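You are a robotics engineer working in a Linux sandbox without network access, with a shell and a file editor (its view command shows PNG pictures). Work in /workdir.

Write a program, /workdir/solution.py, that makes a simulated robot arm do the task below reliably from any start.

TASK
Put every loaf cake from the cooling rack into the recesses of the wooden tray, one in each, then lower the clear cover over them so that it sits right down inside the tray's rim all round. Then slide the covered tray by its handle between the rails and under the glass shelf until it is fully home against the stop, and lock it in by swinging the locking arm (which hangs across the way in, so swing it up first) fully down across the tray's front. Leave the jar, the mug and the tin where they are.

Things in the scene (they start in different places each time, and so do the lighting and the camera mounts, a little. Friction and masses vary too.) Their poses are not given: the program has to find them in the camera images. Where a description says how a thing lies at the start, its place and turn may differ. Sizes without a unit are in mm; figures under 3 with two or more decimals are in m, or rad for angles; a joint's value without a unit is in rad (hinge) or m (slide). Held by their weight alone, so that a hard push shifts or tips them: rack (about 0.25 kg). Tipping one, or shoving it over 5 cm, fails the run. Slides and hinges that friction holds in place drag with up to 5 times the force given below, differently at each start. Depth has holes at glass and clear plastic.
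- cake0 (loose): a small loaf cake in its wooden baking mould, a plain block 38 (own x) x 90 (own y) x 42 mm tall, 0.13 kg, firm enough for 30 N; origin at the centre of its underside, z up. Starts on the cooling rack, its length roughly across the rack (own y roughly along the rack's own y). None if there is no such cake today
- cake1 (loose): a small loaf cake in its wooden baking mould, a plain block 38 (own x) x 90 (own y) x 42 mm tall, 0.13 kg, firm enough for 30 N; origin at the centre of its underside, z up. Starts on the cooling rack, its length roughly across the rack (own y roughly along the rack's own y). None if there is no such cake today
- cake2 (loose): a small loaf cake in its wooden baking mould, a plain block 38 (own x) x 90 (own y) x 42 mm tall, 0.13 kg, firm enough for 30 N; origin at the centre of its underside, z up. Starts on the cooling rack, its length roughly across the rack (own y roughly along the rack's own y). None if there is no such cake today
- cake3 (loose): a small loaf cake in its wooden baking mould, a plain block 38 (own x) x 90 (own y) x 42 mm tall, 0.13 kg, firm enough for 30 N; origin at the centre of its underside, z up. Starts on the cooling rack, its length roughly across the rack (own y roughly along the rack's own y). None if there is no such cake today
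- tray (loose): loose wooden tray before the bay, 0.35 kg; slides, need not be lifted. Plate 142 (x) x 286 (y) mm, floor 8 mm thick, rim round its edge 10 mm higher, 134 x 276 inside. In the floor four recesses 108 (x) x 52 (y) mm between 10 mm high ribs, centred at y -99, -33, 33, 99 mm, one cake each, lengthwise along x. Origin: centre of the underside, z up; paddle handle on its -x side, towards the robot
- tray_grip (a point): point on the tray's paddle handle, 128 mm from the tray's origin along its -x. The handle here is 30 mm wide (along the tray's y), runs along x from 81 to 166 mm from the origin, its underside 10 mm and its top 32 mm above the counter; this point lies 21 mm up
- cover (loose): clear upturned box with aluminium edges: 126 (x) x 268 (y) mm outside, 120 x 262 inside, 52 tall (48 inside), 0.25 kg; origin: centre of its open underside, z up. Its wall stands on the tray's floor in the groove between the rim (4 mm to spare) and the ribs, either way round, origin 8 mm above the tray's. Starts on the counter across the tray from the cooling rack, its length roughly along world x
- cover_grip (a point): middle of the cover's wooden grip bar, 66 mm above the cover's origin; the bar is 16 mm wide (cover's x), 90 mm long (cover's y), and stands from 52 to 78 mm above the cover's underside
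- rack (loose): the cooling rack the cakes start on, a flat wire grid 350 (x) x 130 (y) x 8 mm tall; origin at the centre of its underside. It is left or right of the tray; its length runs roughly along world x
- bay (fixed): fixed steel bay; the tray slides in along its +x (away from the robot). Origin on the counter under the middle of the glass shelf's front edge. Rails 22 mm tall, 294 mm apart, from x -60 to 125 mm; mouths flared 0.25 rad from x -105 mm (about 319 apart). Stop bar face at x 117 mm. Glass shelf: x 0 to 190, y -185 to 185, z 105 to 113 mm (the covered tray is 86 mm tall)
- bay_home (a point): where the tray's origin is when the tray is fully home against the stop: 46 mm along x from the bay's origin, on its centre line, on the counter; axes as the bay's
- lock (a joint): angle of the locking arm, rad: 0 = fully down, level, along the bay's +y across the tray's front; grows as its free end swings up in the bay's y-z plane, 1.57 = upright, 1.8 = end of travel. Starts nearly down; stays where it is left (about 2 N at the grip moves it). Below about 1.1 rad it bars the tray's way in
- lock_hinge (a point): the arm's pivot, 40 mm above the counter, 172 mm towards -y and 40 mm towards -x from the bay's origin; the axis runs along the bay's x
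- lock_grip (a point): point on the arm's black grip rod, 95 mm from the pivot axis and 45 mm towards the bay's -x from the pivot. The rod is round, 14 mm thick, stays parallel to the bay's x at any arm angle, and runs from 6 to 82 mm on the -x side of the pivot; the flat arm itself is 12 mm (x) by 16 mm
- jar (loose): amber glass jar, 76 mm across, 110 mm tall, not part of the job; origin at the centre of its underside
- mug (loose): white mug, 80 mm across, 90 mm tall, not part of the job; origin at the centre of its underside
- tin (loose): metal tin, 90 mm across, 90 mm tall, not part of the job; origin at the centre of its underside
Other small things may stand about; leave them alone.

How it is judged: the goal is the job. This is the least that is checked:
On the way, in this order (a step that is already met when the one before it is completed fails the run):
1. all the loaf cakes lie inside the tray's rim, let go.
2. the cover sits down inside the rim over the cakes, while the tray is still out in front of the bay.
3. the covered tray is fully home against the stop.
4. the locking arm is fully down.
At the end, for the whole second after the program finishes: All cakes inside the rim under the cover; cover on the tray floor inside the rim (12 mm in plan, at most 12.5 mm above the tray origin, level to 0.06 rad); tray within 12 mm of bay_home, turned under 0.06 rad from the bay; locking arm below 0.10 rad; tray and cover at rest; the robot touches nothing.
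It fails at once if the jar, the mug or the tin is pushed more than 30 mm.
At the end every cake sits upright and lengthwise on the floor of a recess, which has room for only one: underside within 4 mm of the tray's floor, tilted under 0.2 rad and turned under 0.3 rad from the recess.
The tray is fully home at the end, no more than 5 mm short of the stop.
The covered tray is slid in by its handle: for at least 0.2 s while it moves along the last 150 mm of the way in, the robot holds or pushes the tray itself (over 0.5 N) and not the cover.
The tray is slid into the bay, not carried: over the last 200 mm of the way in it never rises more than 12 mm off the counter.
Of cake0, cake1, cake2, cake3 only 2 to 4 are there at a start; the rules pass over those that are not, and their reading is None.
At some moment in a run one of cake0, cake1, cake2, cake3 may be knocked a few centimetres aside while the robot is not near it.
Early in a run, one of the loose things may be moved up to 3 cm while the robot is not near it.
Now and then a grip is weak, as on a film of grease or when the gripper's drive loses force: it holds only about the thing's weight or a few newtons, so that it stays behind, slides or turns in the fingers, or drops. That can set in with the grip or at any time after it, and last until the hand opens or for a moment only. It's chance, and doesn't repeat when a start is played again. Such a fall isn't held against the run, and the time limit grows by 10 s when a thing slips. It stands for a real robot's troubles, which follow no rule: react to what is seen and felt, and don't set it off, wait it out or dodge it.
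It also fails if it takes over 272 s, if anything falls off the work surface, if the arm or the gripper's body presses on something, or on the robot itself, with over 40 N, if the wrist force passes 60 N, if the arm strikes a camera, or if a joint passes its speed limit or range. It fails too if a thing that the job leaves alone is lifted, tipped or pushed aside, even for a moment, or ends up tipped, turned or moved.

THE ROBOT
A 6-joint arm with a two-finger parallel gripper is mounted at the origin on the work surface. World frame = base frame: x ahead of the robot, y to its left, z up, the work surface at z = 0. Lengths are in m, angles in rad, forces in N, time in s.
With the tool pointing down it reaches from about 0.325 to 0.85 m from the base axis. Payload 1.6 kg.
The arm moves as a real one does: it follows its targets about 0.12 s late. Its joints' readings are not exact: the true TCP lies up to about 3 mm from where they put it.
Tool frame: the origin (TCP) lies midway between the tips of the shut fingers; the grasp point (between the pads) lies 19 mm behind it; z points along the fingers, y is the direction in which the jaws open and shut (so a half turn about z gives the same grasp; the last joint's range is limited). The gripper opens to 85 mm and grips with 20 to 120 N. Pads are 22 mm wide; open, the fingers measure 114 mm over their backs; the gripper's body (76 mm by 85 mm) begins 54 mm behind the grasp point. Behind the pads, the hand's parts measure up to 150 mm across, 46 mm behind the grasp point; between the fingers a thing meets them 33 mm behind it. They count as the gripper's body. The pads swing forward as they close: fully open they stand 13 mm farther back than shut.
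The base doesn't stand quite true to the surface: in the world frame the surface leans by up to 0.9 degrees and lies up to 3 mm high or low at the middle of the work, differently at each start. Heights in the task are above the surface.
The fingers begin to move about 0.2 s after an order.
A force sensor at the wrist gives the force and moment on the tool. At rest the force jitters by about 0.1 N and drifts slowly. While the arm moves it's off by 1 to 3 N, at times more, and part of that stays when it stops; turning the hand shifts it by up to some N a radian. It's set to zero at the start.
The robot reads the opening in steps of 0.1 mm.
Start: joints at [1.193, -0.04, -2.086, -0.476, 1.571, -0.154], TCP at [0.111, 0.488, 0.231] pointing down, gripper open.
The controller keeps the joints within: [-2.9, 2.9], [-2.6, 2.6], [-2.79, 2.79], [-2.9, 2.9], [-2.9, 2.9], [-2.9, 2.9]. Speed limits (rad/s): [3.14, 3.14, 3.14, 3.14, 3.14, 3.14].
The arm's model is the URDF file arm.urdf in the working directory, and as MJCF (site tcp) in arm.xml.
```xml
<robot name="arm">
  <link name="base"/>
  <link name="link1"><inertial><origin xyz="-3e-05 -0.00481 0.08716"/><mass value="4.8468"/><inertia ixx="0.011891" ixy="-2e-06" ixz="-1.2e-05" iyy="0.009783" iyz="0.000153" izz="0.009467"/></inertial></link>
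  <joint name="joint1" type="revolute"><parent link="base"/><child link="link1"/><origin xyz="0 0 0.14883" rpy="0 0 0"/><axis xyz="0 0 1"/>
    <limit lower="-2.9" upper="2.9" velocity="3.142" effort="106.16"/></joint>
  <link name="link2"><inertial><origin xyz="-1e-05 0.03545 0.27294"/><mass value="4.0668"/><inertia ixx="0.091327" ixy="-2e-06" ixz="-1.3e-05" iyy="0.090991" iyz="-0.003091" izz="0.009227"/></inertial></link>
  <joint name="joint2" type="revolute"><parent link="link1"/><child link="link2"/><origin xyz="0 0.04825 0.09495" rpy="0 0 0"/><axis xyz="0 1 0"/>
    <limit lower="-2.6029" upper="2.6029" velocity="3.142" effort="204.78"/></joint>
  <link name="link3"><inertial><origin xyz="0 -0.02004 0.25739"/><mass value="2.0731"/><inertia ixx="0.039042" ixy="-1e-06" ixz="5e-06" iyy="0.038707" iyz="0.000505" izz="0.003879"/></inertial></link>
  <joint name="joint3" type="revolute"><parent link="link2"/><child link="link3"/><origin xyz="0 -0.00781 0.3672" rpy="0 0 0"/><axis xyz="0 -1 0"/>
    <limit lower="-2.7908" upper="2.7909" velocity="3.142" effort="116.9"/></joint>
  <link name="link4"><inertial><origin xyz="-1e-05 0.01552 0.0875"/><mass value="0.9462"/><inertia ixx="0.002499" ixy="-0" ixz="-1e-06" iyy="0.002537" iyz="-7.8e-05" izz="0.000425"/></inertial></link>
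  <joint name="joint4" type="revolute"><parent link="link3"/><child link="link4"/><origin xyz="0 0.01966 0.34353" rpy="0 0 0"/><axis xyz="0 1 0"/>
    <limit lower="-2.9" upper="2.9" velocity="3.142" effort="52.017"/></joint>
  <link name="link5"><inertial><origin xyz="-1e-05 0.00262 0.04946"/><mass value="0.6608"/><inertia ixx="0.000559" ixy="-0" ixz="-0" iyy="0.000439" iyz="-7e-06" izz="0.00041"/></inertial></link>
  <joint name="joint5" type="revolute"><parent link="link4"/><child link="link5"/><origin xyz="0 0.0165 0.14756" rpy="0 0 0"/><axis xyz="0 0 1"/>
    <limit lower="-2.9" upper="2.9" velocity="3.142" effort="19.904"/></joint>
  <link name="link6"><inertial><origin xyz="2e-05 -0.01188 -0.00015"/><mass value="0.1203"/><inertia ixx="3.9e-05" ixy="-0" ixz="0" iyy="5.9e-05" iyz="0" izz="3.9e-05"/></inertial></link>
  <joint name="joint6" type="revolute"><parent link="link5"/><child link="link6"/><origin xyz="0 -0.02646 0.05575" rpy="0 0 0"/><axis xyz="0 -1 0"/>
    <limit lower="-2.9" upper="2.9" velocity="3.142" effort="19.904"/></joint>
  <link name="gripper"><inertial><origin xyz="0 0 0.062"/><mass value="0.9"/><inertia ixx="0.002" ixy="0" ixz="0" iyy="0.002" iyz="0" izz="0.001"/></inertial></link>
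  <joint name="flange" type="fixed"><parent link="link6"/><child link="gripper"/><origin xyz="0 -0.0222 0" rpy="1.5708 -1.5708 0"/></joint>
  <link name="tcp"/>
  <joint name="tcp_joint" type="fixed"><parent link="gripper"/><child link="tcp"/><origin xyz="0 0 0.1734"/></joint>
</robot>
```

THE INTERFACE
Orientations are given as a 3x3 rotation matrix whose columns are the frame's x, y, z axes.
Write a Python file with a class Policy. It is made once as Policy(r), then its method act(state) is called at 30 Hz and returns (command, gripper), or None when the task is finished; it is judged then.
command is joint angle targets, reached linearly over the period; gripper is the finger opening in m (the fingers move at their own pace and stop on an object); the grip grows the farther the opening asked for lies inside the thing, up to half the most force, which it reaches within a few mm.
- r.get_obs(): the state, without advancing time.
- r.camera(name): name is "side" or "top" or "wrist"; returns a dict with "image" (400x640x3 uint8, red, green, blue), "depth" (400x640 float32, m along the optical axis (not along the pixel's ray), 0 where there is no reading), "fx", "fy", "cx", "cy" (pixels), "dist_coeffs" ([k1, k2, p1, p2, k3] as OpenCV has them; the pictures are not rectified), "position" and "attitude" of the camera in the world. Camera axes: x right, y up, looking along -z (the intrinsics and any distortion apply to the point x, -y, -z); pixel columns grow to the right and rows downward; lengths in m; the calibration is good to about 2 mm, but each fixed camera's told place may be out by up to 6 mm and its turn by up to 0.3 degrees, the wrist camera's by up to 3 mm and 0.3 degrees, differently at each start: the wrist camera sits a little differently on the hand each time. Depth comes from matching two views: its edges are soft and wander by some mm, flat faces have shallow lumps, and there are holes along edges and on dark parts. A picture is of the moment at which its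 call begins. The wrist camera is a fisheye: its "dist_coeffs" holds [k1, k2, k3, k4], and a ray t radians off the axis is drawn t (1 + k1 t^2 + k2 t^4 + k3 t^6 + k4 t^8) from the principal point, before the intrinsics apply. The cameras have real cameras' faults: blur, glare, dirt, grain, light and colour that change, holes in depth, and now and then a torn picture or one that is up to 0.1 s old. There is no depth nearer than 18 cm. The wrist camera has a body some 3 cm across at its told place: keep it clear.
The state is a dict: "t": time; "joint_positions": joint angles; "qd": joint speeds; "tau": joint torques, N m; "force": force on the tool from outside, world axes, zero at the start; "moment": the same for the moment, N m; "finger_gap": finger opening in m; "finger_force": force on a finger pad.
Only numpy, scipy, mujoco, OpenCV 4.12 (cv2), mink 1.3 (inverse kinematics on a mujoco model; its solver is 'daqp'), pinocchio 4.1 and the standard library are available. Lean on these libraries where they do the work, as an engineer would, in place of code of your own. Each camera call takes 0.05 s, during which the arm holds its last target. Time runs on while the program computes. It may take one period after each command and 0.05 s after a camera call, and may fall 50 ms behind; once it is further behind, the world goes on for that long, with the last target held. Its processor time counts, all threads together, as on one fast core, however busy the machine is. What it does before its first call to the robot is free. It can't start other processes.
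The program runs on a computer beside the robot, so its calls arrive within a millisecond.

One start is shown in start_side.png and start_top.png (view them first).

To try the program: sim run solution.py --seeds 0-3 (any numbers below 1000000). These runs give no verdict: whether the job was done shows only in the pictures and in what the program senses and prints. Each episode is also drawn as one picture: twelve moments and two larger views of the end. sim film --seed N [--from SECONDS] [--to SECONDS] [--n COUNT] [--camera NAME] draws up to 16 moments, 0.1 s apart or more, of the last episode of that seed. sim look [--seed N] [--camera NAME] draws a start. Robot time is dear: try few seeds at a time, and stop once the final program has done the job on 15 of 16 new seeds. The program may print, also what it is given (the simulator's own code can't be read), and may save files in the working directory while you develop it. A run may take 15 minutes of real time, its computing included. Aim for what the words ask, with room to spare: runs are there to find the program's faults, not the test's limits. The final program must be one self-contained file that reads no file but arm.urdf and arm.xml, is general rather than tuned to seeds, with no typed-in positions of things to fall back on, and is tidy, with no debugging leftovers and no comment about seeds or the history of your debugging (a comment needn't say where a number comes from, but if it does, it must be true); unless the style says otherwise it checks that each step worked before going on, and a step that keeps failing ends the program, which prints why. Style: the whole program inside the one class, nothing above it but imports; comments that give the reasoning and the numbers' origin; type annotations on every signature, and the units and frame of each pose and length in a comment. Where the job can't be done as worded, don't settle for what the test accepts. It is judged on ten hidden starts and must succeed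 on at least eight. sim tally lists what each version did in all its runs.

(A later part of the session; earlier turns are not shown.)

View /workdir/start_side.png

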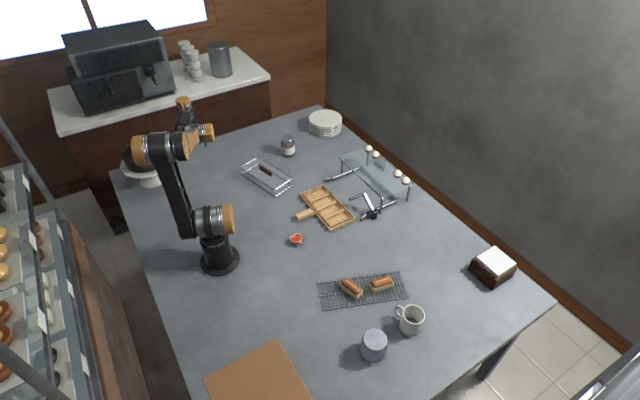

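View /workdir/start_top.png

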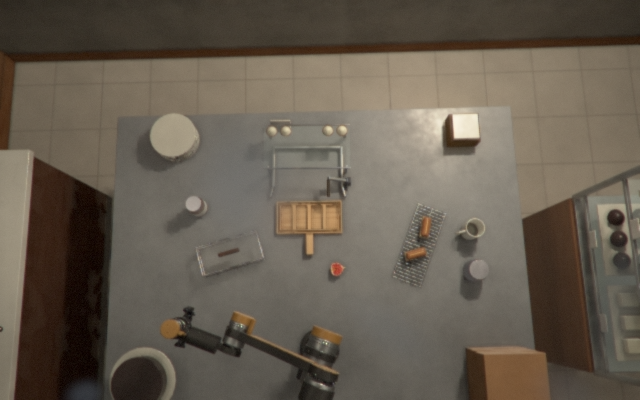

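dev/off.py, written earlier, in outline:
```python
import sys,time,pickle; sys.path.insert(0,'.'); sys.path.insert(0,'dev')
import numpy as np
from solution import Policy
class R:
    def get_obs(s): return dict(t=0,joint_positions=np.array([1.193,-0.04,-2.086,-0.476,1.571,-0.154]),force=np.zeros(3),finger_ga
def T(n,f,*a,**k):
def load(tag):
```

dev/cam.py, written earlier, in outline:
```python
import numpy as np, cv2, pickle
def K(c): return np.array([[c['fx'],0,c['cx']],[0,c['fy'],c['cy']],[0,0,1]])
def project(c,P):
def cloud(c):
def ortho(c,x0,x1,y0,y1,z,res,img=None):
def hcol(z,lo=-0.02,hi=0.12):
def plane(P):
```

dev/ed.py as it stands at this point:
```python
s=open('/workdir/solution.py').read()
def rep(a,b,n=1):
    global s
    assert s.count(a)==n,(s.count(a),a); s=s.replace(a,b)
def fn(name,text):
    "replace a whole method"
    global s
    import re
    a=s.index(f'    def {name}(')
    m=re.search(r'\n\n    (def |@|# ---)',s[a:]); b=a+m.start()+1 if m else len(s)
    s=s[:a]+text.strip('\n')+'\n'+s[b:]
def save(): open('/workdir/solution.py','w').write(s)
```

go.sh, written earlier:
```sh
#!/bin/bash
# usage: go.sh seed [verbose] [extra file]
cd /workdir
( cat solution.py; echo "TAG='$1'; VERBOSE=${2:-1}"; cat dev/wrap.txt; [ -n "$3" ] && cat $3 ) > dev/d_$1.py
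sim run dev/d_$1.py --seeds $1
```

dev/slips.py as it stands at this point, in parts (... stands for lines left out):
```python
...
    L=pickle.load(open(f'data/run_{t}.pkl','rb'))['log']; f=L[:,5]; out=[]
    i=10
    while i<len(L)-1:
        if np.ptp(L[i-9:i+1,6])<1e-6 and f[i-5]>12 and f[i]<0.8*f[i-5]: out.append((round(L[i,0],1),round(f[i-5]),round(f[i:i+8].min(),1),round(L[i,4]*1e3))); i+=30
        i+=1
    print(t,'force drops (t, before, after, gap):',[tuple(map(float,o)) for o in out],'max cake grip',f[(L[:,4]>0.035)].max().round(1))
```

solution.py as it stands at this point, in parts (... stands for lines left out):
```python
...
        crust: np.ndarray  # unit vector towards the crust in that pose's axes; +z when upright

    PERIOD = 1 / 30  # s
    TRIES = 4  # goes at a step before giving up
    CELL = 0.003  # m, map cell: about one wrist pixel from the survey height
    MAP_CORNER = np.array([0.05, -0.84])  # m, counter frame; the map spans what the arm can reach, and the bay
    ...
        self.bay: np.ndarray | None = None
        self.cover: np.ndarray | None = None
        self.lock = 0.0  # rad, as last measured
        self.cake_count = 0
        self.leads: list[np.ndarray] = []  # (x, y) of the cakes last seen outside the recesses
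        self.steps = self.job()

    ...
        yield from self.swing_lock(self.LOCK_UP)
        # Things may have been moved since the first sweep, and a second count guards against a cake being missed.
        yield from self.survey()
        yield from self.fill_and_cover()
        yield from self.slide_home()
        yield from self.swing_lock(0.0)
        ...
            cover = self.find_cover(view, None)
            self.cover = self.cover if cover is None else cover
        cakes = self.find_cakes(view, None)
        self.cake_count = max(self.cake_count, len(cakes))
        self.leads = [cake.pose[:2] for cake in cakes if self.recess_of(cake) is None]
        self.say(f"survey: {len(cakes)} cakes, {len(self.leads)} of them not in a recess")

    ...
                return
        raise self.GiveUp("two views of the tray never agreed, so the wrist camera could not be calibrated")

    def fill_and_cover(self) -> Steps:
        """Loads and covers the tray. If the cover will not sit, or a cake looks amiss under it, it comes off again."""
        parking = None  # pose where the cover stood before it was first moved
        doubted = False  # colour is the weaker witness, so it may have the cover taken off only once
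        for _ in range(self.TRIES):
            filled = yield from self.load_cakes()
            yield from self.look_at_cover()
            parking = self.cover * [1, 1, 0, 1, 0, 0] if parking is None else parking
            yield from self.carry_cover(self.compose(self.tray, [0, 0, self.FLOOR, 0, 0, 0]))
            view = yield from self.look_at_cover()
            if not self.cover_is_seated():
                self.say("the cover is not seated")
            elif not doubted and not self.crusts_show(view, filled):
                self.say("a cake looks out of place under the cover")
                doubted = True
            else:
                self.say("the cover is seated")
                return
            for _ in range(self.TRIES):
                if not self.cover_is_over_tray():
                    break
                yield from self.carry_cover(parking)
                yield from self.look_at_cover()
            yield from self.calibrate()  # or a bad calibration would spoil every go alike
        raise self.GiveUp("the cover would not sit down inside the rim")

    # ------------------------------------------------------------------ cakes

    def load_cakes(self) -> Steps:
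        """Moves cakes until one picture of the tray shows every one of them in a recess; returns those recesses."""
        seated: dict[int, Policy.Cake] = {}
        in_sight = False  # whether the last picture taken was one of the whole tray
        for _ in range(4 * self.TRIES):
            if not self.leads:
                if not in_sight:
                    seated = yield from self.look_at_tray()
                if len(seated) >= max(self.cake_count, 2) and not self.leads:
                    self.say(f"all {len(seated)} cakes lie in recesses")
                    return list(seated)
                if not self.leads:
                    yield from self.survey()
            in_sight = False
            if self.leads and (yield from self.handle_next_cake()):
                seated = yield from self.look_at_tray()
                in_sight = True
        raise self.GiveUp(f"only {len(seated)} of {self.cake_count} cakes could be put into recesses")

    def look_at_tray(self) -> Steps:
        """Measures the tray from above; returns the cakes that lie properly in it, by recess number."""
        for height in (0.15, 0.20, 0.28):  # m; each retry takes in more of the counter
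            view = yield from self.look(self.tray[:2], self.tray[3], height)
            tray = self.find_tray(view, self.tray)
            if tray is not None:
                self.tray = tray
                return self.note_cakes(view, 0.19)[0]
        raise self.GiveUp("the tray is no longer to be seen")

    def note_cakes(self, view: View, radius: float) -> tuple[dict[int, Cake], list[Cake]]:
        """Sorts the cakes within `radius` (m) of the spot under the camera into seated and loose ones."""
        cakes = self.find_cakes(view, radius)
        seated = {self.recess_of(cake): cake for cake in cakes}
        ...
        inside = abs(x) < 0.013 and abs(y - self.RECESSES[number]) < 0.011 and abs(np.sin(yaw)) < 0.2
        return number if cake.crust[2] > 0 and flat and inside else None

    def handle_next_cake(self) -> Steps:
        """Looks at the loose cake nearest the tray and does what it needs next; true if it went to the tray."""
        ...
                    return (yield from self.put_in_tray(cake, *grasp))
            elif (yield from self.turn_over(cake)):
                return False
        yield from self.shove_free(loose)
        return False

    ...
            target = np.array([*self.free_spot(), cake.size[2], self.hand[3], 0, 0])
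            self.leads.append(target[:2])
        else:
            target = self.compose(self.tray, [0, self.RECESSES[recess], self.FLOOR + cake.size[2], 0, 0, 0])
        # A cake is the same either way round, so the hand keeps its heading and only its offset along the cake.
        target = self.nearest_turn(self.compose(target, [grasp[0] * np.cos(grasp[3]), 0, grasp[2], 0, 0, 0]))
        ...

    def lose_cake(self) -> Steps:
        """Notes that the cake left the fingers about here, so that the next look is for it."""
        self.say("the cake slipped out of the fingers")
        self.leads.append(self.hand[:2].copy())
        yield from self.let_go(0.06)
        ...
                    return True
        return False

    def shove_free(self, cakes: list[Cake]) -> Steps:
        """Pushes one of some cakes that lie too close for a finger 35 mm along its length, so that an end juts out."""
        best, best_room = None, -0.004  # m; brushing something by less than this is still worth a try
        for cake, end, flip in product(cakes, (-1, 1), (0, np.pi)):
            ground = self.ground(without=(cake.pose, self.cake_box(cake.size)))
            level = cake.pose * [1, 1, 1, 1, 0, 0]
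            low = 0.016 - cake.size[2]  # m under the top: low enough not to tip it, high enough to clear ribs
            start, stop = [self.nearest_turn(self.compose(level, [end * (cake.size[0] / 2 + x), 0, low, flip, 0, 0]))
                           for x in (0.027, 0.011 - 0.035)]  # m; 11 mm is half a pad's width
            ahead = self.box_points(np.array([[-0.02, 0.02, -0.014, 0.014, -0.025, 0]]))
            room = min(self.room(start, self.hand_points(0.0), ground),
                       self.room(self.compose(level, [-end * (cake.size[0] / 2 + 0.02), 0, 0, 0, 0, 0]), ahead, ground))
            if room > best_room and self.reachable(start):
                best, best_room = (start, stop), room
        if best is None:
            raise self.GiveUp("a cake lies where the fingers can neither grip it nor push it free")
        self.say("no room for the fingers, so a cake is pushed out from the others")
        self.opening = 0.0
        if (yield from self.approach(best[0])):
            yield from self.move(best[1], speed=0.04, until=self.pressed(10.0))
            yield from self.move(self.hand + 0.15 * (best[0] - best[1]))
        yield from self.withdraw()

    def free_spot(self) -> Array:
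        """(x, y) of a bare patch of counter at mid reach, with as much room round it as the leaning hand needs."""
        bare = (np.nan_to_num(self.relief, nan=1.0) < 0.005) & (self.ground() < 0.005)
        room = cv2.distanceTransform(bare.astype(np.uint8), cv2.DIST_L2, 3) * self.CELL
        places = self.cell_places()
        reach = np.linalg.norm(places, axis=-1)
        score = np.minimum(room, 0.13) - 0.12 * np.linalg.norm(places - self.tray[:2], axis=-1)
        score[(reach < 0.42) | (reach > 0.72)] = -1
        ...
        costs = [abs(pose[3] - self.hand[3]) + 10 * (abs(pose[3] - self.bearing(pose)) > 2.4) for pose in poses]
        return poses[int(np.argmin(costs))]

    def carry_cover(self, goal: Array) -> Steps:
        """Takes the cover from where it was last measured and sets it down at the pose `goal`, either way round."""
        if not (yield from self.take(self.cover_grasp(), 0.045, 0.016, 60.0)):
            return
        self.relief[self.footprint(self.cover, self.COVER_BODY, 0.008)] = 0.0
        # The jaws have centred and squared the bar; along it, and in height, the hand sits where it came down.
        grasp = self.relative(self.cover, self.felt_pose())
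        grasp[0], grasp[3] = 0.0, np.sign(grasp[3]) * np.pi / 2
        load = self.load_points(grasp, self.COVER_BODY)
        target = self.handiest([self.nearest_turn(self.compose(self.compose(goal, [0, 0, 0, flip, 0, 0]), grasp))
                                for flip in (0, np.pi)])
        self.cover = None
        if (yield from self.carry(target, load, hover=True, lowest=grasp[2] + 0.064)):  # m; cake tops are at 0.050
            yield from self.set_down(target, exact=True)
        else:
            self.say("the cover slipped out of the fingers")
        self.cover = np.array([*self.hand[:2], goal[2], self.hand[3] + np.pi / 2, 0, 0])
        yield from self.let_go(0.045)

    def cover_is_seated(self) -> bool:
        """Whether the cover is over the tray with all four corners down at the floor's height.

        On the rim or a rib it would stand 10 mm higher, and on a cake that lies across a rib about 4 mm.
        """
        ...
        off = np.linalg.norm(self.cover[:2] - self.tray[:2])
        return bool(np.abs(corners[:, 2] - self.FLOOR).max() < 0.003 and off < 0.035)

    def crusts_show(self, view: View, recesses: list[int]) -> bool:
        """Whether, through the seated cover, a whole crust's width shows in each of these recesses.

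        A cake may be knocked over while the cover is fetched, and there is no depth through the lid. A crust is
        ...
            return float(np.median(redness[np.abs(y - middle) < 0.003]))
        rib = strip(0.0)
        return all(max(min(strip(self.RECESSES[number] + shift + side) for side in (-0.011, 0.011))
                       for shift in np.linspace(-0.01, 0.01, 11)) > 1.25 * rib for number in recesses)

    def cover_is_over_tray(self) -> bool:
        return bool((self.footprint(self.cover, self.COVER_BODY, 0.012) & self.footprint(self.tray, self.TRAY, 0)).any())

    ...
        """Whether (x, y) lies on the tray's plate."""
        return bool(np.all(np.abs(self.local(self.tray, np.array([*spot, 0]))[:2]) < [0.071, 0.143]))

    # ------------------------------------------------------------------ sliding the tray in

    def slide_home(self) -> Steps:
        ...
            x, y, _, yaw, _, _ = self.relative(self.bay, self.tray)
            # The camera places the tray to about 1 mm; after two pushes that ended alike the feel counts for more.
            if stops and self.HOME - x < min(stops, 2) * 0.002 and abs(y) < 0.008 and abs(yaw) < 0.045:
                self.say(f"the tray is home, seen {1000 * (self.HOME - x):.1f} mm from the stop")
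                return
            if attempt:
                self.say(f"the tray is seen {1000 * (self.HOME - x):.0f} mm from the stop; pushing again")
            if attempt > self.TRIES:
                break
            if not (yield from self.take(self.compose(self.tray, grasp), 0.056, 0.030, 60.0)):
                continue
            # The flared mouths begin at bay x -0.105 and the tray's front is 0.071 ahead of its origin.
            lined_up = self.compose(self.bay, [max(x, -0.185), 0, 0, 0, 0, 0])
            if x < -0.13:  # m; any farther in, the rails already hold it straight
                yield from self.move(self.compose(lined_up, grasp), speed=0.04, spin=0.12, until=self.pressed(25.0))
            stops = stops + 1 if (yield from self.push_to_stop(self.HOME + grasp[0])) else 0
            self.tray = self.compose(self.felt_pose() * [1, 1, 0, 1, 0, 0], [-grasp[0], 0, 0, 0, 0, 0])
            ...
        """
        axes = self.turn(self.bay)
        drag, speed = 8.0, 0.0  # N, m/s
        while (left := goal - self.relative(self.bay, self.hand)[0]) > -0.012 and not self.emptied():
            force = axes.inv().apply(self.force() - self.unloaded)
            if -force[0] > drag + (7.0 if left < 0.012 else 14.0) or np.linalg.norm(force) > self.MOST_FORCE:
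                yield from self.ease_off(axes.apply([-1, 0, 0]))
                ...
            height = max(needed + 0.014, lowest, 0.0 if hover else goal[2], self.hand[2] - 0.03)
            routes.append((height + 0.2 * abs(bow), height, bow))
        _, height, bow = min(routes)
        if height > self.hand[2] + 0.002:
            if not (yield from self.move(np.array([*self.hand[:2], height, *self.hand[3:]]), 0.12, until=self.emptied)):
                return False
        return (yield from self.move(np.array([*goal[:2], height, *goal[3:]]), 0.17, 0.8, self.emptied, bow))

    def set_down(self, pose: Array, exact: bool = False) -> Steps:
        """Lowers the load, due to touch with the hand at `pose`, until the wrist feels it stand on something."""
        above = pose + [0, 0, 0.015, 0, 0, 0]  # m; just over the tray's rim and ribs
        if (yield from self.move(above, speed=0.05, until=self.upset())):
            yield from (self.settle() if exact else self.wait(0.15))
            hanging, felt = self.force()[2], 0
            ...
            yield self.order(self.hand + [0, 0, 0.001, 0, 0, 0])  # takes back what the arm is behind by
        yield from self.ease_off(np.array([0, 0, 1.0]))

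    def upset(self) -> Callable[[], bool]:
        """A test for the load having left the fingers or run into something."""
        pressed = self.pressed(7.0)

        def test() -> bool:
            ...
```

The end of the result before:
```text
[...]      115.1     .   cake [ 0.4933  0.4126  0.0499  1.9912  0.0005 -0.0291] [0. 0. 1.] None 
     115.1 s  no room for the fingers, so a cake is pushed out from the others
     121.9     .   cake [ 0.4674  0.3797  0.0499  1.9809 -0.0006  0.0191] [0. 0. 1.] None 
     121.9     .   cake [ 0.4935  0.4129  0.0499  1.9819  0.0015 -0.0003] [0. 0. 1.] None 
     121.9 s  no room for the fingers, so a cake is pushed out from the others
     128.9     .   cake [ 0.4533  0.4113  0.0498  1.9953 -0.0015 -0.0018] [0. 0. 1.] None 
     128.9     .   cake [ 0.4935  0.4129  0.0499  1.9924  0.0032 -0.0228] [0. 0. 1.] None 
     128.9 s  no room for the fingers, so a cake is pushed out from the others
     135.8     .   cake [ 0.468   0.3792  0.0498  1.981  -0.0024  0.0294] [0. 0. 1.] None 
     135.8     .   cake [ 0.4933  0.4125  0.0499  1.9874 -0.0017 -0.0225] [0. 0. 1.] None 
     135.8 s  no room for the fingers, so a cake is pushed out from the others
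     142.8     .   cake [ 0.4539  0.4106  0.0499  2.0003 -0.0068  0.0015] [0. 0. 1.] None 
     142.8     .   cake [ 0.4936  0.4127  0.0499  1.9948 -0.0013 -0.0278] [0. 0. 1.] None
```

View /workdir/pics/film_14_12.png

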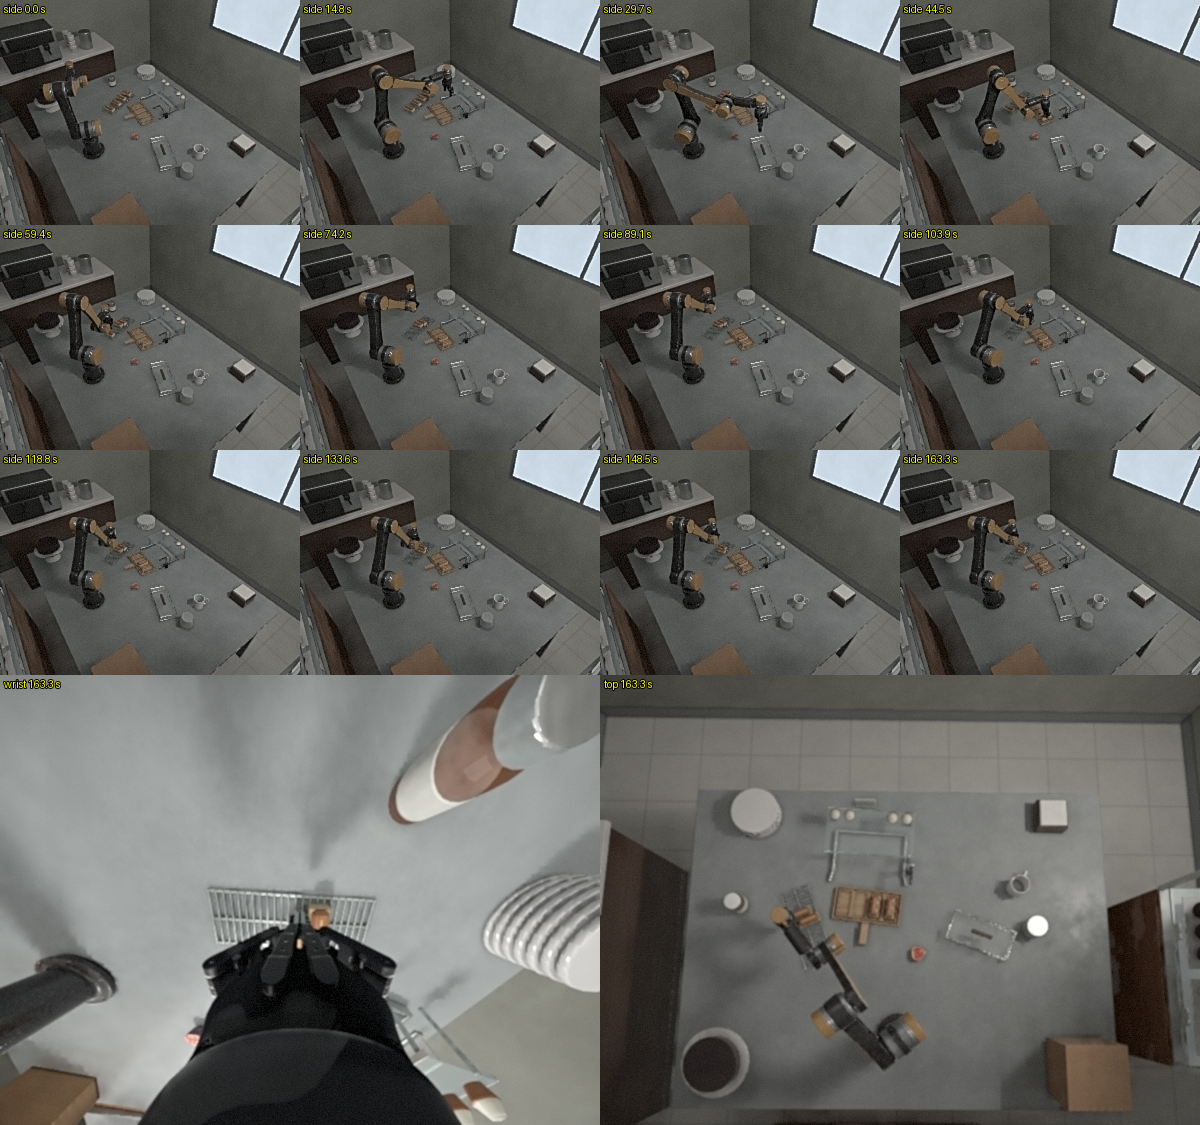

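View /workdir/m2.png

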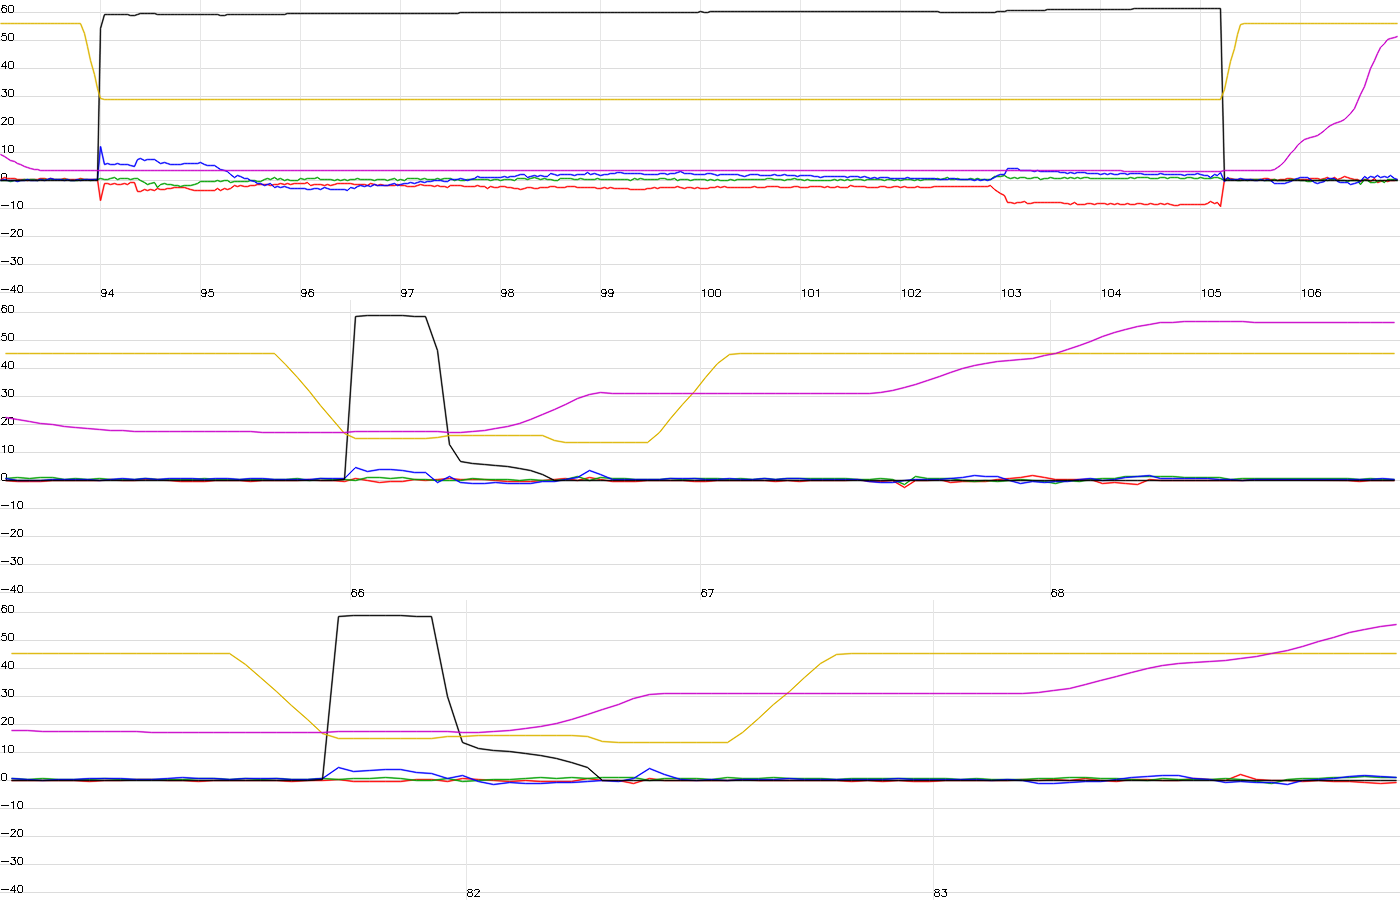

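```bash
cd /workdir; cat > dev/t5.py <<'E'
from off import *
from cam import hcol
import cv2
D=load('12'); p=Policy(R()); o=[]
for s in D['shots']:
    if s['t']>81: break
    p,v=restore(s,p)
    class RR:
        def camera(self,n): return s['c']
    p.r=RR()
    for _ in p.picture(): pass
    if 49<s['t']<50 or s['t']>79:
        for c in p.find_cakes(v,0.1):
            g=p.ground(without=(c.pose,p.cake_box(c.size)))
            print(c.pose,[round(p.room(p.compose(c.pose,gr),p.hand_points(0.05),g)*1e3) for gr in p.straight_grasps(c)[::4]])
            i,j=p.cells(c.pose[None]); i=i[0];j=j[0]
            im=cv2.resize(hcol(g[i-30:i+30,j-30:j+30],-0.005,0.06),None,fx=10,fy=10,interpolation=0)
            for gr in p.straight_grasps(c)[12::4]:
                P=p.place(p.compose(c.pose,gr),p.hand_points(0.05)); P=P[P[:,2]<0.04]
                for q in (P[:,:2]-p.MAP_CORNER)/p.CELL-[i-30,j-30]: cv2.circle(im,(int(q[1]*10),int(q[0]*10)),2,(255,255,255),-1)
            o.append(im)
cv2.imwrite('m.png',np.vstack([np.hstack(o[:2]),np.hstack(o[2:4])]))
E
python dev/t5.py
```

View /workdir/m.png

```text
[0.4659 0.3803 0.0498 1.9829 0.0042 0.0031] [-24, -24, -23, -24, -21]
[ 0.4929  0.4123  0.0499  1.9837 -0.0019 -0.0078] [-24, -24, -24, -21, -23]
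[ 0.4663  0.38    0.0499  1.9857 -0.0019  0.0174] [-24, -24, -24, -24, -22]
[ 0.4925  0.4129  0.0498  1.9859  0.0064 -0.0026] [-24, -24, -24, -21, -24]
```

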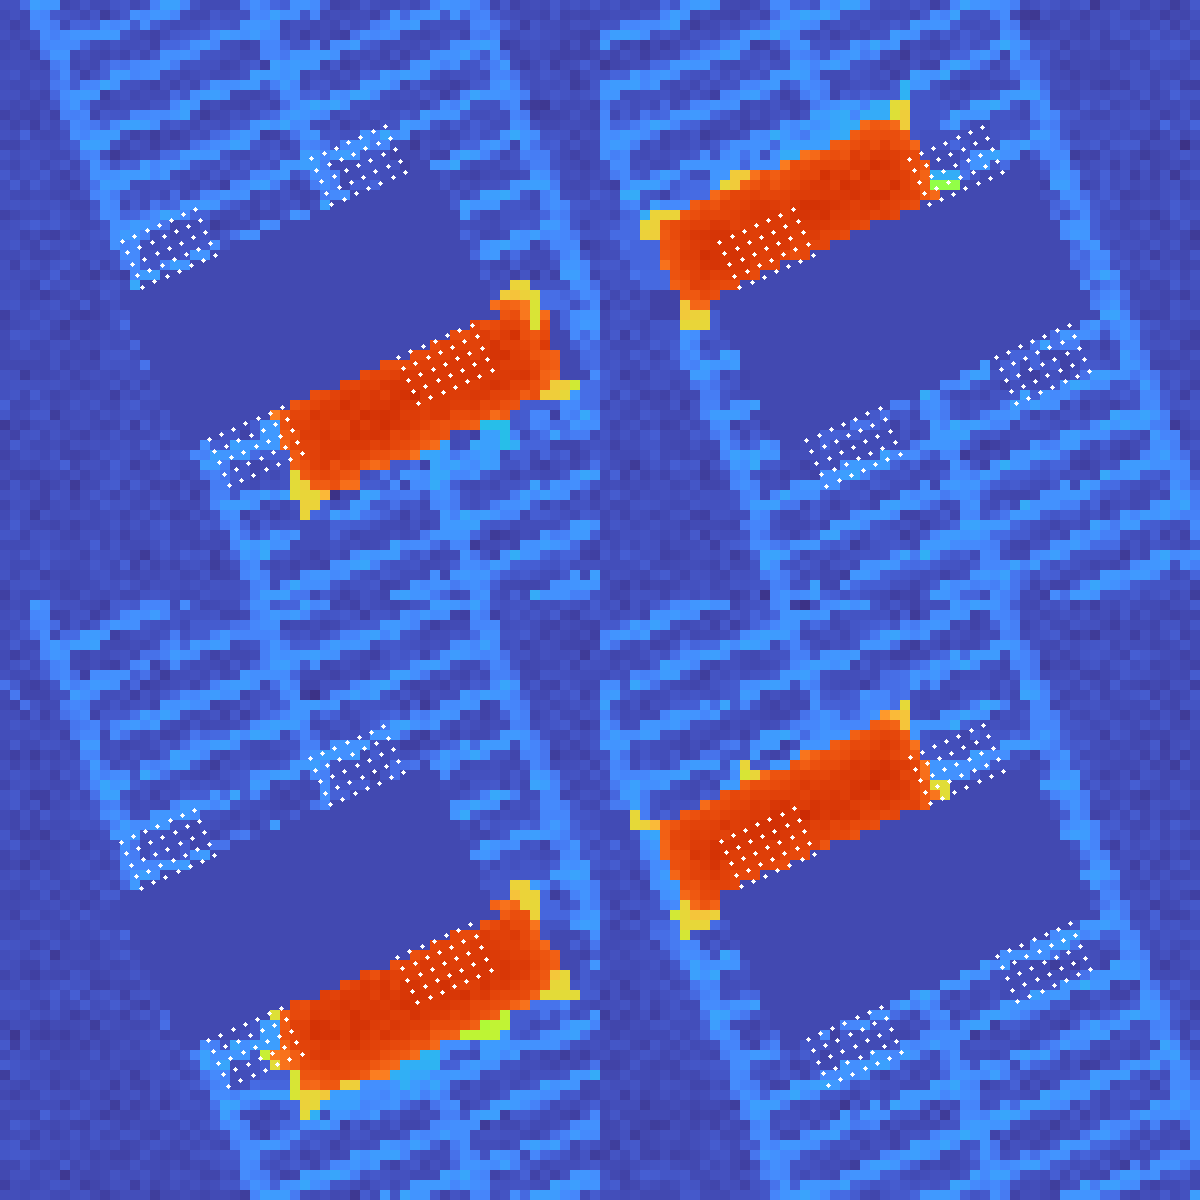

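```bash
cd /workdir; cat > dev/e5.py <<'E'
from ed import *
fn('fill_and_cover','''
    def fill_and_cover(self) -> Steps:
        """Loads and covers the tray. If the cover will not sit, or a cake looks amiss under it, it comes off again."""
        parking = None  # pose where the cover stood before it was first moved
        doubted = False  # colour is the weaker witness, so it may have the cover taken off only once
        for _ in range(self.TRIES):
            yield from self.load_cakes()
            yield from self.look_at_cover()
            parking = self.cover * [1, 1, 0, 1, 0, 0] if parking is None else parking
            arrived = yield from self.carry_cover(self.compose(self.tray, [0, 0, self.FLOOR, 0, 0, 0]))
            view = yield from self.look_at_cover()
            seated = self.cover_is_seated()
            if seated and (doubted or self.crusts_show(view)):
                self.say("the cover is seated")
                return
            self.say("a cake looks out of place under the cover" if seated else "the cover is not seated")
            doubted |= seated
            yield from self.uncover(parking)
            if arrived and not seated:  # a bad calibration would spoil every go alike
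                yield from self.calibrate()
        raise self.GiveUp("the cover would not sit down inside the rim")

    def uncover(self, parking: Array) -> Steps:
        """Takes the cover back to the pose `parking`, unless it is clear of the tray already."""
        for _ in range(self.TRIES):
            cover, tray = self.footprint(self.cover, self.COVER_BODY, 0.005), self.footprint(self.tray, self.TRAY, 0.0)
            if not (cover & tray).any():
                return
            yield from self.carry_cover(parking)
            yield from self.look_at_cover()
        raise self.GiveUp("the cover could not be taken off the tray again")
''')
a=s.index('    def cover_is_over_tray'); b=s.index('    # ------------------------------------------------------------------ sliding')
rep(s[a:b],'')
rep("TRIES = 4  # goes at a step before giving up","TRIES = 6  # goes at a step before giving up; weak grips can come several in a row")
fn('load_cakes','''
    def load_cakes(self) -> Steps:
        """Moves cakes until a look at the tray, with nothing done since, shows all of them lying in recesses."""
        checked = False  # whether the whole tray has been looked at since the hand last left it or moved something
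        for _ in range(3 * self.TRIES):
            if not self.leads and not checked:
                yield from self.look_at_tray()
            if not self.leads:
                if len(self.filled) >= self.cake_count:
                    self.say(f"all {len(self.filled)} cakes lie in recesses")
                    return
                yield from self.survey()
                checked = False
                continue
            lead = self.leads[int(np.argmin([np.linalg.norm(lead - self.tray[:2]) for lead in self.leads]))]
            in_tray = self.distance(self.local(self.tray, np.array([[*lead, 0]])), self.TRAY_FLOOR)[0] < 0
            view = yield from self.look(lead, self.tray[3] if in_tray else self.bearing(lead), 0.17)
            loose = self.note_cakes(view, 0.17)
            if loose:
                checked = yield from self.handle_cakes(loose)
                if checked:
                    yield from self.look_at_tray()
            else:  # a false alarm, which the look from straight above overrules
                checked &= in_tray
        raise self.GiveUp(f"only {len(self.filled)} of {self.cake_count} cakes could be put into recesses")
''')
fn('look_at_tray','''
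    def look_at_tray(self) -> Steps:
        """Measures the tray, and the cakes in and beside it, from above."""
        for height in (0.15, 0.20, 0.28):  # m; each retry takes in more of the counter
            view = yield from self.look(self.tray[:2], self.tray[3], height)
            tray = self.find_tray(view, self.tray)
            if tray is not None:
                self.tray = tray
                self.note_cakes(view, 0.19)
                return
        raise self.GiveUp("the tray is no longer to be seen")
''')
fn('note_cakes','''
    def note_cakes(self, view: View, radius: float) -> list[Cake]:
        """Takes stock within `radius` (m) of the spot under the camera; returns the loose cakes, nearest first."""
        cakes = self.find_cakes(view, radius)
        loose = [cake for cake in cakes if self.recess_of(cake) is None]

        def unseen(spot: np.ndarray) -> bool:
            """Whether a cake here might have been left out, so that what was known before still stands."""
            return bool(np.linalg.norm(spot[:2] - view.eye[:2]) > radius - 0.05
                        and all(np.linalg.norm(spot[:2] - cake.pose[:2]) > 0.03 for cake in cakes))
        self.leads = [lead for lead in self.leads if unseen(lead)] + [cake.pose[:2] for cake in loose]
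        self.filled = {number for number in self.filled if unseen(self.recess_pose(number))}
        self.filled |= {self.recess_of(cake) for cake in cakes} - {None}
        self.cake_count = min(max(self.cake_count, len(cakes)), len(self.RECESSES))
        return [loose[i] for i in np.argsort([np.linalg.norm(cake.pose[:2] - view.eye[:2]) for cake in loose])]

    def recess_pose(self, number: int) -> Array:
        """The pose of the middle of the top of a cake that lies in this recess."""
        return self.compose(self.tray, [0, self.RECESSES[number], self.FLOOR + self.UPRIGHT[2], 0, 0, 0])
''')
rep("target = self.compose(self.tray, [0, self.RECESSES[recess], self.FLOOR + cake.size[2], 0, 0, 0])","target = self.recess_pose(recess)")
fn('handle_next_cake','''
    def handle_cakes(self, loose: list[Cake]) -> Steps:
        """Does what it needs next to the first of these cakes that can be got at; true if that went to the tray."""
        for cake in loose:
            if cake.crust[2] > 0:
                plan = self.plan_grasp(cake, self.straight_grasps(cake))
                if plan is not None:
                    return (yield from self.put_in_tray(cake, *plan))
            elif (yield from self.turn_over(cake)):
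                return False
        yield from self.shove_free(loose)
        return False
''')
rep('''        self.cake_count = 0
''','''        self.cake_count = 2  # the most seen at once; there are never fewer than two
        self.filled: set[int] = set()  # the recesses in which a cake was last seen to lie properly
''')
rep("self.cake_count = max(self.cake_count, len(cakes))\n        self.leads = [cake","self.cake_count = min(max(self.cake_count, len(cakes)), len(self.RECESSES))\n        self.leads = [cake")
rep("def crusts_show(self, view: View, recesses: list[int])","def crusts_show(self, view: View)")
rep("in each of these recesses","in each filled recess")
rep("for number in recesses)","for number in self.filled)")
fn('shove_free','''
    def shove_free(self, cakes: list[Cake]) -> Steps:
        """Pushes one of some cakes that lie too close for a finger along its length, until an end juts out."""
        best, best_cost = None, np.inf
        for cake in cakes:
            ground = self.ground(without=(cake.pose, self.cake_box(cake.size)))
            level, half = cake.pose * [1, 1, 1, 1, 0, 0], cake.size[0] / 2
            low = 0.016 - cake.size[2]  # m under the top: low enough not to tip it, high enough to clear the ribs
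            for way, flip, push in product((-1, 1), (0, np.pi), (0.025, 0.040, 0.055, 0.070)):
                # The shut fingers' side, 11 mm from the TCP, does the pushing; the grip must work 10 mm early.
                start, stop, grip = [self.nearest_turn(self.compose(level, [way * x, 0, low, flip, 0, 0])) for x in
                                     (-half - 0.027, push - half - 0.011, push - 0.010 + half - 0.014)]
                rooms = np.array([self.room(start, self.hand_points(0.0), ground),
                                  self.room(grip, self.hand_points(cake.size[1] + 0.012), ground)])
                ahead = np.array([[*sorted([way * half, way * (half + push + 0.01)]), -0.012, 0.012, low, low]])
                # Another cake in the way would only be pushed along, but anything taller is to be left alone.
                blocked = -self.room(level, self.box_points(ahead, 0.004), ground)
                cost = push + 10 * max(-rooms[1], 0) + 2 * max(blocked, 0) + 0.002 * abs(start[3] - self.bearing(start))
                if rooms[0] > 0 and blocked < 0.035 and cost < best_cost and self.reachable(start):
                    best, best_cost = (start, stop), cost
        if best is None:
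            raise self.GiveUp("a cake lies where the fingers can neither grip it nor push it free")
        self.say("no room for the fingers, so a cake is pushed out from the others")
        self.opening = 0.0
        if (yield from self.approach(best[0])):
            yield from self.move(best[1], speed=0.035, until=self.pressed(10.0))
            yield from self.move(self.hand + 0.12 * (best[0] - best[1]))
        yield from self.withdraw()
''')
fn('carry_cover','''
    def carry_cover(self, goal: Array) -> Steps:
        """Takes the cover from where it was last measured to the pose `goal`, either way round; true if it arrived."""
        if not (yield from self.take(self.cover_grasp(), 0.045, 0.016, 60.0)):
            return False
        self.relief[self.footprint(self.cover, self.COVER_BODY, 0.008)] = 0.0
        # The jaws have centred and squared the bar; along it, and in height, the hand sits where it came down.
        grasp = self.relative(self.cover, self.felt_pose())
        grasp[0], grasp[3] = 0.0, np.sign(grasp[3]) * np.pi / 2
        load = self.load_points(grasp, self.COVER_BODY)
        target = self.handiest([self.nearest_turn(self.compose(self.compose(goal, [0, 0, 0, flip, 0, 0]), grasp))
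                                for flip in (0, np.pi)])
        self.cover = None  # in the hand it is no obstacle
        arrived = yield from self.carry(target, load, hover=True, lowest=grasp[2] + 0.064)  # m; cakes reach 0.050
        if arrived:
            yield from self.set_down(target, exact=True)
        else:
            self.say("the cover did not stay in the fingers")
        self.cover = np.array([*self.hand[:2], goal[2], self.hand[3] + np.pi / 2, 0, 0])
        yield from self.let_go(0.045)
        return arrived
''')
rep('''        self.say("the cake slipped out of the fingers")''','''        self.say("the cake did not stay in the fingers")''')
rep('''        if height > self.hand[2] + 0.002:
            if not (yield from self.move(np.array([*self.hand[:2], height, *self.hand[3:]]), 0.12, until=self.emptied)):
                return False
        return (yield from self.move(np.array([*goal[:2], height, *goal[3:]]), 0.17, 0.8, self.emptied, bow))
''','''        raised = np.array([*self.hand[:2], max(height, self.hand[2]), *self.hand[3:]])
        if ((yield from self.move(raised, 0.12, until=self.upset(15.0)))
                and (yield from self.move(np.array([*goal[:2], height, *goal[3:]]), 0.17, 0.8, self.upset(15.0), bow))):
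            return True
        if not self.emptied():  # it ran into something, so it is lowered where it is rather than dropped
            self.say("the load ran into something")
            yield from self.set_down(np.array([*self.hand[:2], -load[:, 2].min(), *self.hand[3:]]))
        return False
''')
rep("until=self.upset())","until=self.upset(7.0))")
rep('''    def upset(self) -> Callable[[], bool]:
        """A test for the load having left the fingers or run into something."""
        pressed = self.pressed(7.0)''','''    def upset(self, limit: float) -> Callable[[], bool]:
        """A test for the load having left the fingers, or run into something with more than `limit` (N)."""
        pressed = self.pressed(limit)''')
rep('''            lined_up = self.compose(self.bay, [max(x, -0.185), 0, 0, 0, 0, 0])
            if x < -0.13:  # m; any farther in, the rails already hold it straight
''','''            # From x -0.13 on the rails hold it straight; if it jammed on the way it is drawn out and lined up anew.
            jammed = stops and self.HOME - x > 0.015
            if x < -0.13 or jammed:
                lined_up = self.compose(self.bay, [-0.185 if jammed else max(x, -0.185), 0, 0, 0, 0, 0])
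''')
rep('''        while (left := goal - self.relative(self.bay, self.hand)[0]) > -0.012 and not self.emptied():
''','''        while (left := goal - self.relative(self.bay, self.hand)[0]) > -0.012:
            if self.state["finger_force"] < 15.0:  # N; the tray could slew, or the hand slide on into the cover
                self.say("the grip on the handle went slack")
                return False
''')
rep("self.say(f\"the tray is home, seen {1000 * (self.HOME - x):.1f} mm from the stop\")","self.say(f\"the tray is home against the stop (seen {1000 * (x - self.HOME):+.1f} mm from there)\")")
rep("self.say(f\"the tray is seen {1000 * (self.HOME - x):.0f} mm from the stop; pushing again\")","self.say(f\"the tray is not surely home (seen {1000 * (x - self.HOME):+.1f} mm from there)\")")
save()
E
cd dev; python e5.py; cd ..; sed -i 's/def crusts_show(s, view, recesses)/def crusts_show(s, view)/; s/crusts_show(view, recesses)/crusts_show(view)/' dev/wrap.txt
sed -i 's/if np.ptp(L\[i-9:i+1,6\])<1e-6/if np.ptp(L[max(i-14,0):i+1,6])<1e-6/' dev/slips.py
cat > dev/batch.sh <<'E'
#!/bin/bash
cd /workdir
for s in "$@"; do dev/go.sh $s > data/o_$s.txt 2>&1 & done; wait
for s in "$@"; do grep -v -e '\.   cake' -e '\. tray' -e '\. grip' -e '\. bay' -e 'printed' -e '^1 run' data/o_$s.txt | cut -c1-150; done; python dev/slips.py "$@"
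E
chmod +x dev/batch.sh; dev/batch.sh 12 13 14 15
```

```text
seed 12: ran (153.53 s, 6.25 s of it while the program computed)
  peaks (forces smoothed over 0.04 s; joint_speed as a share of its limit): {'wrist_N': 23.57, 'joint_speed': 0.62}
       4.8     . cover [ 0.4051 -0.3434 -0.0002  2.7794 -0.0003  0.0005]
       4.8 s  survey: 4 cakes, 4 of them not in a recess
      12.8     . calib [-0.0013 -0.0002  0.    ] [ 0.      0.     -0.0021  0.     -0.0118 -0.0084]
      23.8 s  the lock stands at 1.69 rad
      28.7     . cover [ 0.4093 -0.3456 -0.0002  2.7791  0.0006  0.0017]
      28.7 s  survey: 4 cakes, 4 of them not in a recess
      45.9     . down [ 0.7765  0.1268 -0.6764] [ 1.3 -0.1  5.2]
      49.3 s  no room for the fingers, so a cake is pushed out from the others
      69.3     . down [ 0.631   0.235  -0.2987] [ 1.3 -0.4  4.6]
      85.8     . down [ 0.5282  0.2585 -0.4695] [0.7 0.3 5. ]
     103.7     . down [ 0.5889  0.3008 -0.2631] [1.3 0.3 4.8]
     105.6 s  all 4 cakes lie in recesses
     108.8     . cover [ 0.4089 -0.3457 -0.0001  2.7798  0.0001  0.0001]
     119.0     . down [0.6575 0.59   0.2532] [1.2 0.3 4.8]
     121.0     . cover [0.5323 0.1331 0.008  3.0283 0.0011 0.    ]
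     121.0     . crusts True
     121.0 s  the cover is seated
     137.8 s  the tray is home against the stop (seen +0.8 mm from there)
     152.1 s  the lock stands at -0.00 rad
     152.1 s  done: the tray is loaded, covered, home and locked in
seed 12 drawn, picture: /workdir/pics/film_17_12.png
seed 13: ran (110.63 s, 4.07 s of it while the program computed)
  peaks (forces smoothed over 0.04 s; joint_speed as a share of its limit): {'wrist_N': 23.31, 'joint_speed': 0.61}
       4.8     . cover [ 0.4085 -0.3536 -0.0002  2.6739  0.0015  0.0004]
       4.8 s  survey: 2 cakes, 2 of them not in a recess
      12.4     . calib [-0.0001  0.0008  0.    ] [0.     0.     0.0065 0.     0.0069 0.0026]
      23.3 s  the lock stands at 1.70 rad
      28.5     . cover [ 0.4061 -0.3515 -0.0001  2.6716 -0.0008  0.0003]
      28.5 s  survey: 2 cakes, 2 of them not in a recess
      45.3     . down [ 0.5963 -0.2188 -0.5168] [1.2 0.9 5.2]
      60.9     . down [ 0.5492 -0.1851 -0.93  ] [1.7 0.8 4.2]
      62.8 s  all 2 cakes lie in recesses
      65.6     . cover [ 0.406  -0.3519 -0.      2.6717 -0.0001  0.0002]
      75.3     . down [ 0.7152 -0.0568  0.2966] [ 2.  -0.   4.4]
      77.3     . cover [ 0.5574  0.0635  0.0079  3.0288  0.0004 -0.0007]
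      77.3     . crusts True
      77.3 s  the cover is seated
      94.7 s  the tray is home against the stop (seen +1.2 mm from there)
     109.2 s  the lock stands at -0.00 rad
     109.2 s  done: the tray is loaded, covered, home and locked in
seed 13 drawn, picture: /workdir/pics/film_16_13.png
seed 14: ran (141.0 s, 6.13 s of it while the program computed)
  peaks (forces smoothed over 0.04 s; joint_speed as a share of its limit): {'wrist_N': 24.7, 'joint_speed': 0.61}
       4.9     . cover [ 0.3904 -0.3933 -0.0001  2.7947  0.0004  0.0004]
       4.9 s  survey: 4 cakes, 4 of them not in a recess
      12.4     . calib [0.0009 0.0005 0.    ] [ 0.      0.     -0.0036  0.     -0.0085 -0.0073]
      23.6 s  the lock stands at 1.69 rad
      28.6     . cover [ 0.3949 -0.3966 -0.0001  2.7902 -0.001   0.0011]
      28.6 s  survey: 4 cakes, 4 of them not in a recess
      43.9     . down [ 0.7129 -0.0214 -0.6861] [ 1.6 -0.6  5. ]
      60.1     . down [ 0.4974  0.0405 -0.6604] [ 1.4 -0.2  4.3]
      76.1     . down [ 0.6435  0.2505 -0.3482] [ 1.8 -0.4  4.8]
      92.4     . down [ 0.6498  0.3149 -0.2929] [ 1.4 -0.4  5.1]
      94.4 s  all 4 cakes lie in recesses
      97.2     . cover [ 0.3956 -0.396   0.      2.7928  0.0013  0.0014]
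     106.8     . down [0.4134 0.18   0.4162] [ 1.2 -0.2  4.7]
     108.7     . cover [ 0.5559 -0.006   0.0081  0.0913 -0.0006 -0.0004]
     108.7     . crusts True
     108.7 s  the cover is seated
     125.1 s  the tray is home against the stop (seen +1.9 mm from there)
     139.6 s  the lock stands at -0.00 rad
     139.6 s  done: the tray is loaded, covered, home and locked in
seed 14 drawn, picture: /workdir/pics/film_19_14.png
seed 15: ran (136.95 s, 5.52 s of it while the program computed)
  peaks (forces smoothed over 0.04 s; joint_speed as a share of its limit): {'wrist_N': 25.56, 'joint_speed': 0.61}
       4.8     . cover [ 0.5275 -0.2984  0.      0.3735  0.0018 -0.0008]
       4.8 s  survey: 4 cakes, 4 of them not in a recess
      12.4     . calib [-0.0014 -0.0028  0.    ] [ 0.      0.     -0.0025  0.     -0.0045  0.0099]
      23.4 s  the lock stands at 1.68 rad
      28.6     . cover [ 0.5267 -0.2962  0.      0.3709  0.0034  0.0009]
      28.6 s  survey: 4 cakes, 4 of them not in a recess
      42.7     . down [ 0.5885 -0.1838 -0.8494] [ 0.8 -0.7  5.4]
      58.9     . down [ 0.6467 -0.3472 -0.1422] [ 2.  -0.3  4.6]
      74.1     . down [ 0.5655 -0.1198 -0.8165] [ 1.4 -0.1  4.7]
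      90.1     . down [ 0.5928 -0.0172 -0.6656] [1.8 0.2 4.8]
      92.1 s  all 4 cakes lie in recesses
      94.0     . cover [ 0.5274 -0.297  -0.      0.3708  0.0008 -0.0007]
     102.7     . down [ 0.5436 -0.0754  0.3875] [-2.6 -0.6  4.8]
     104.6     . cover [ 0.5639  0.0319  0.008   3.0335 -0.0025  0.0013]
     104.6     . crusts True
     104.6 s  the cover is seated
     121.0 s  the tray is home against the stop (seen +1.3 mm from there)
     135.5 s  the lock stands at -0.00 rad
     135.5 s  done: the tray is loaded, covered, home and locked in
seed 15 drawn, picture: /workdir/pics/film_18_15.png
12 force drops (t, before, after, gap): [] max cake grip 21.0
13 force drops (t, before, after, gap): [] max cake grip 20.7
14 force drops (t, before, after, gap): [] max cake grip 21.6
15 force drops (t, before, after, gap): [] max cake grip 21.4
```

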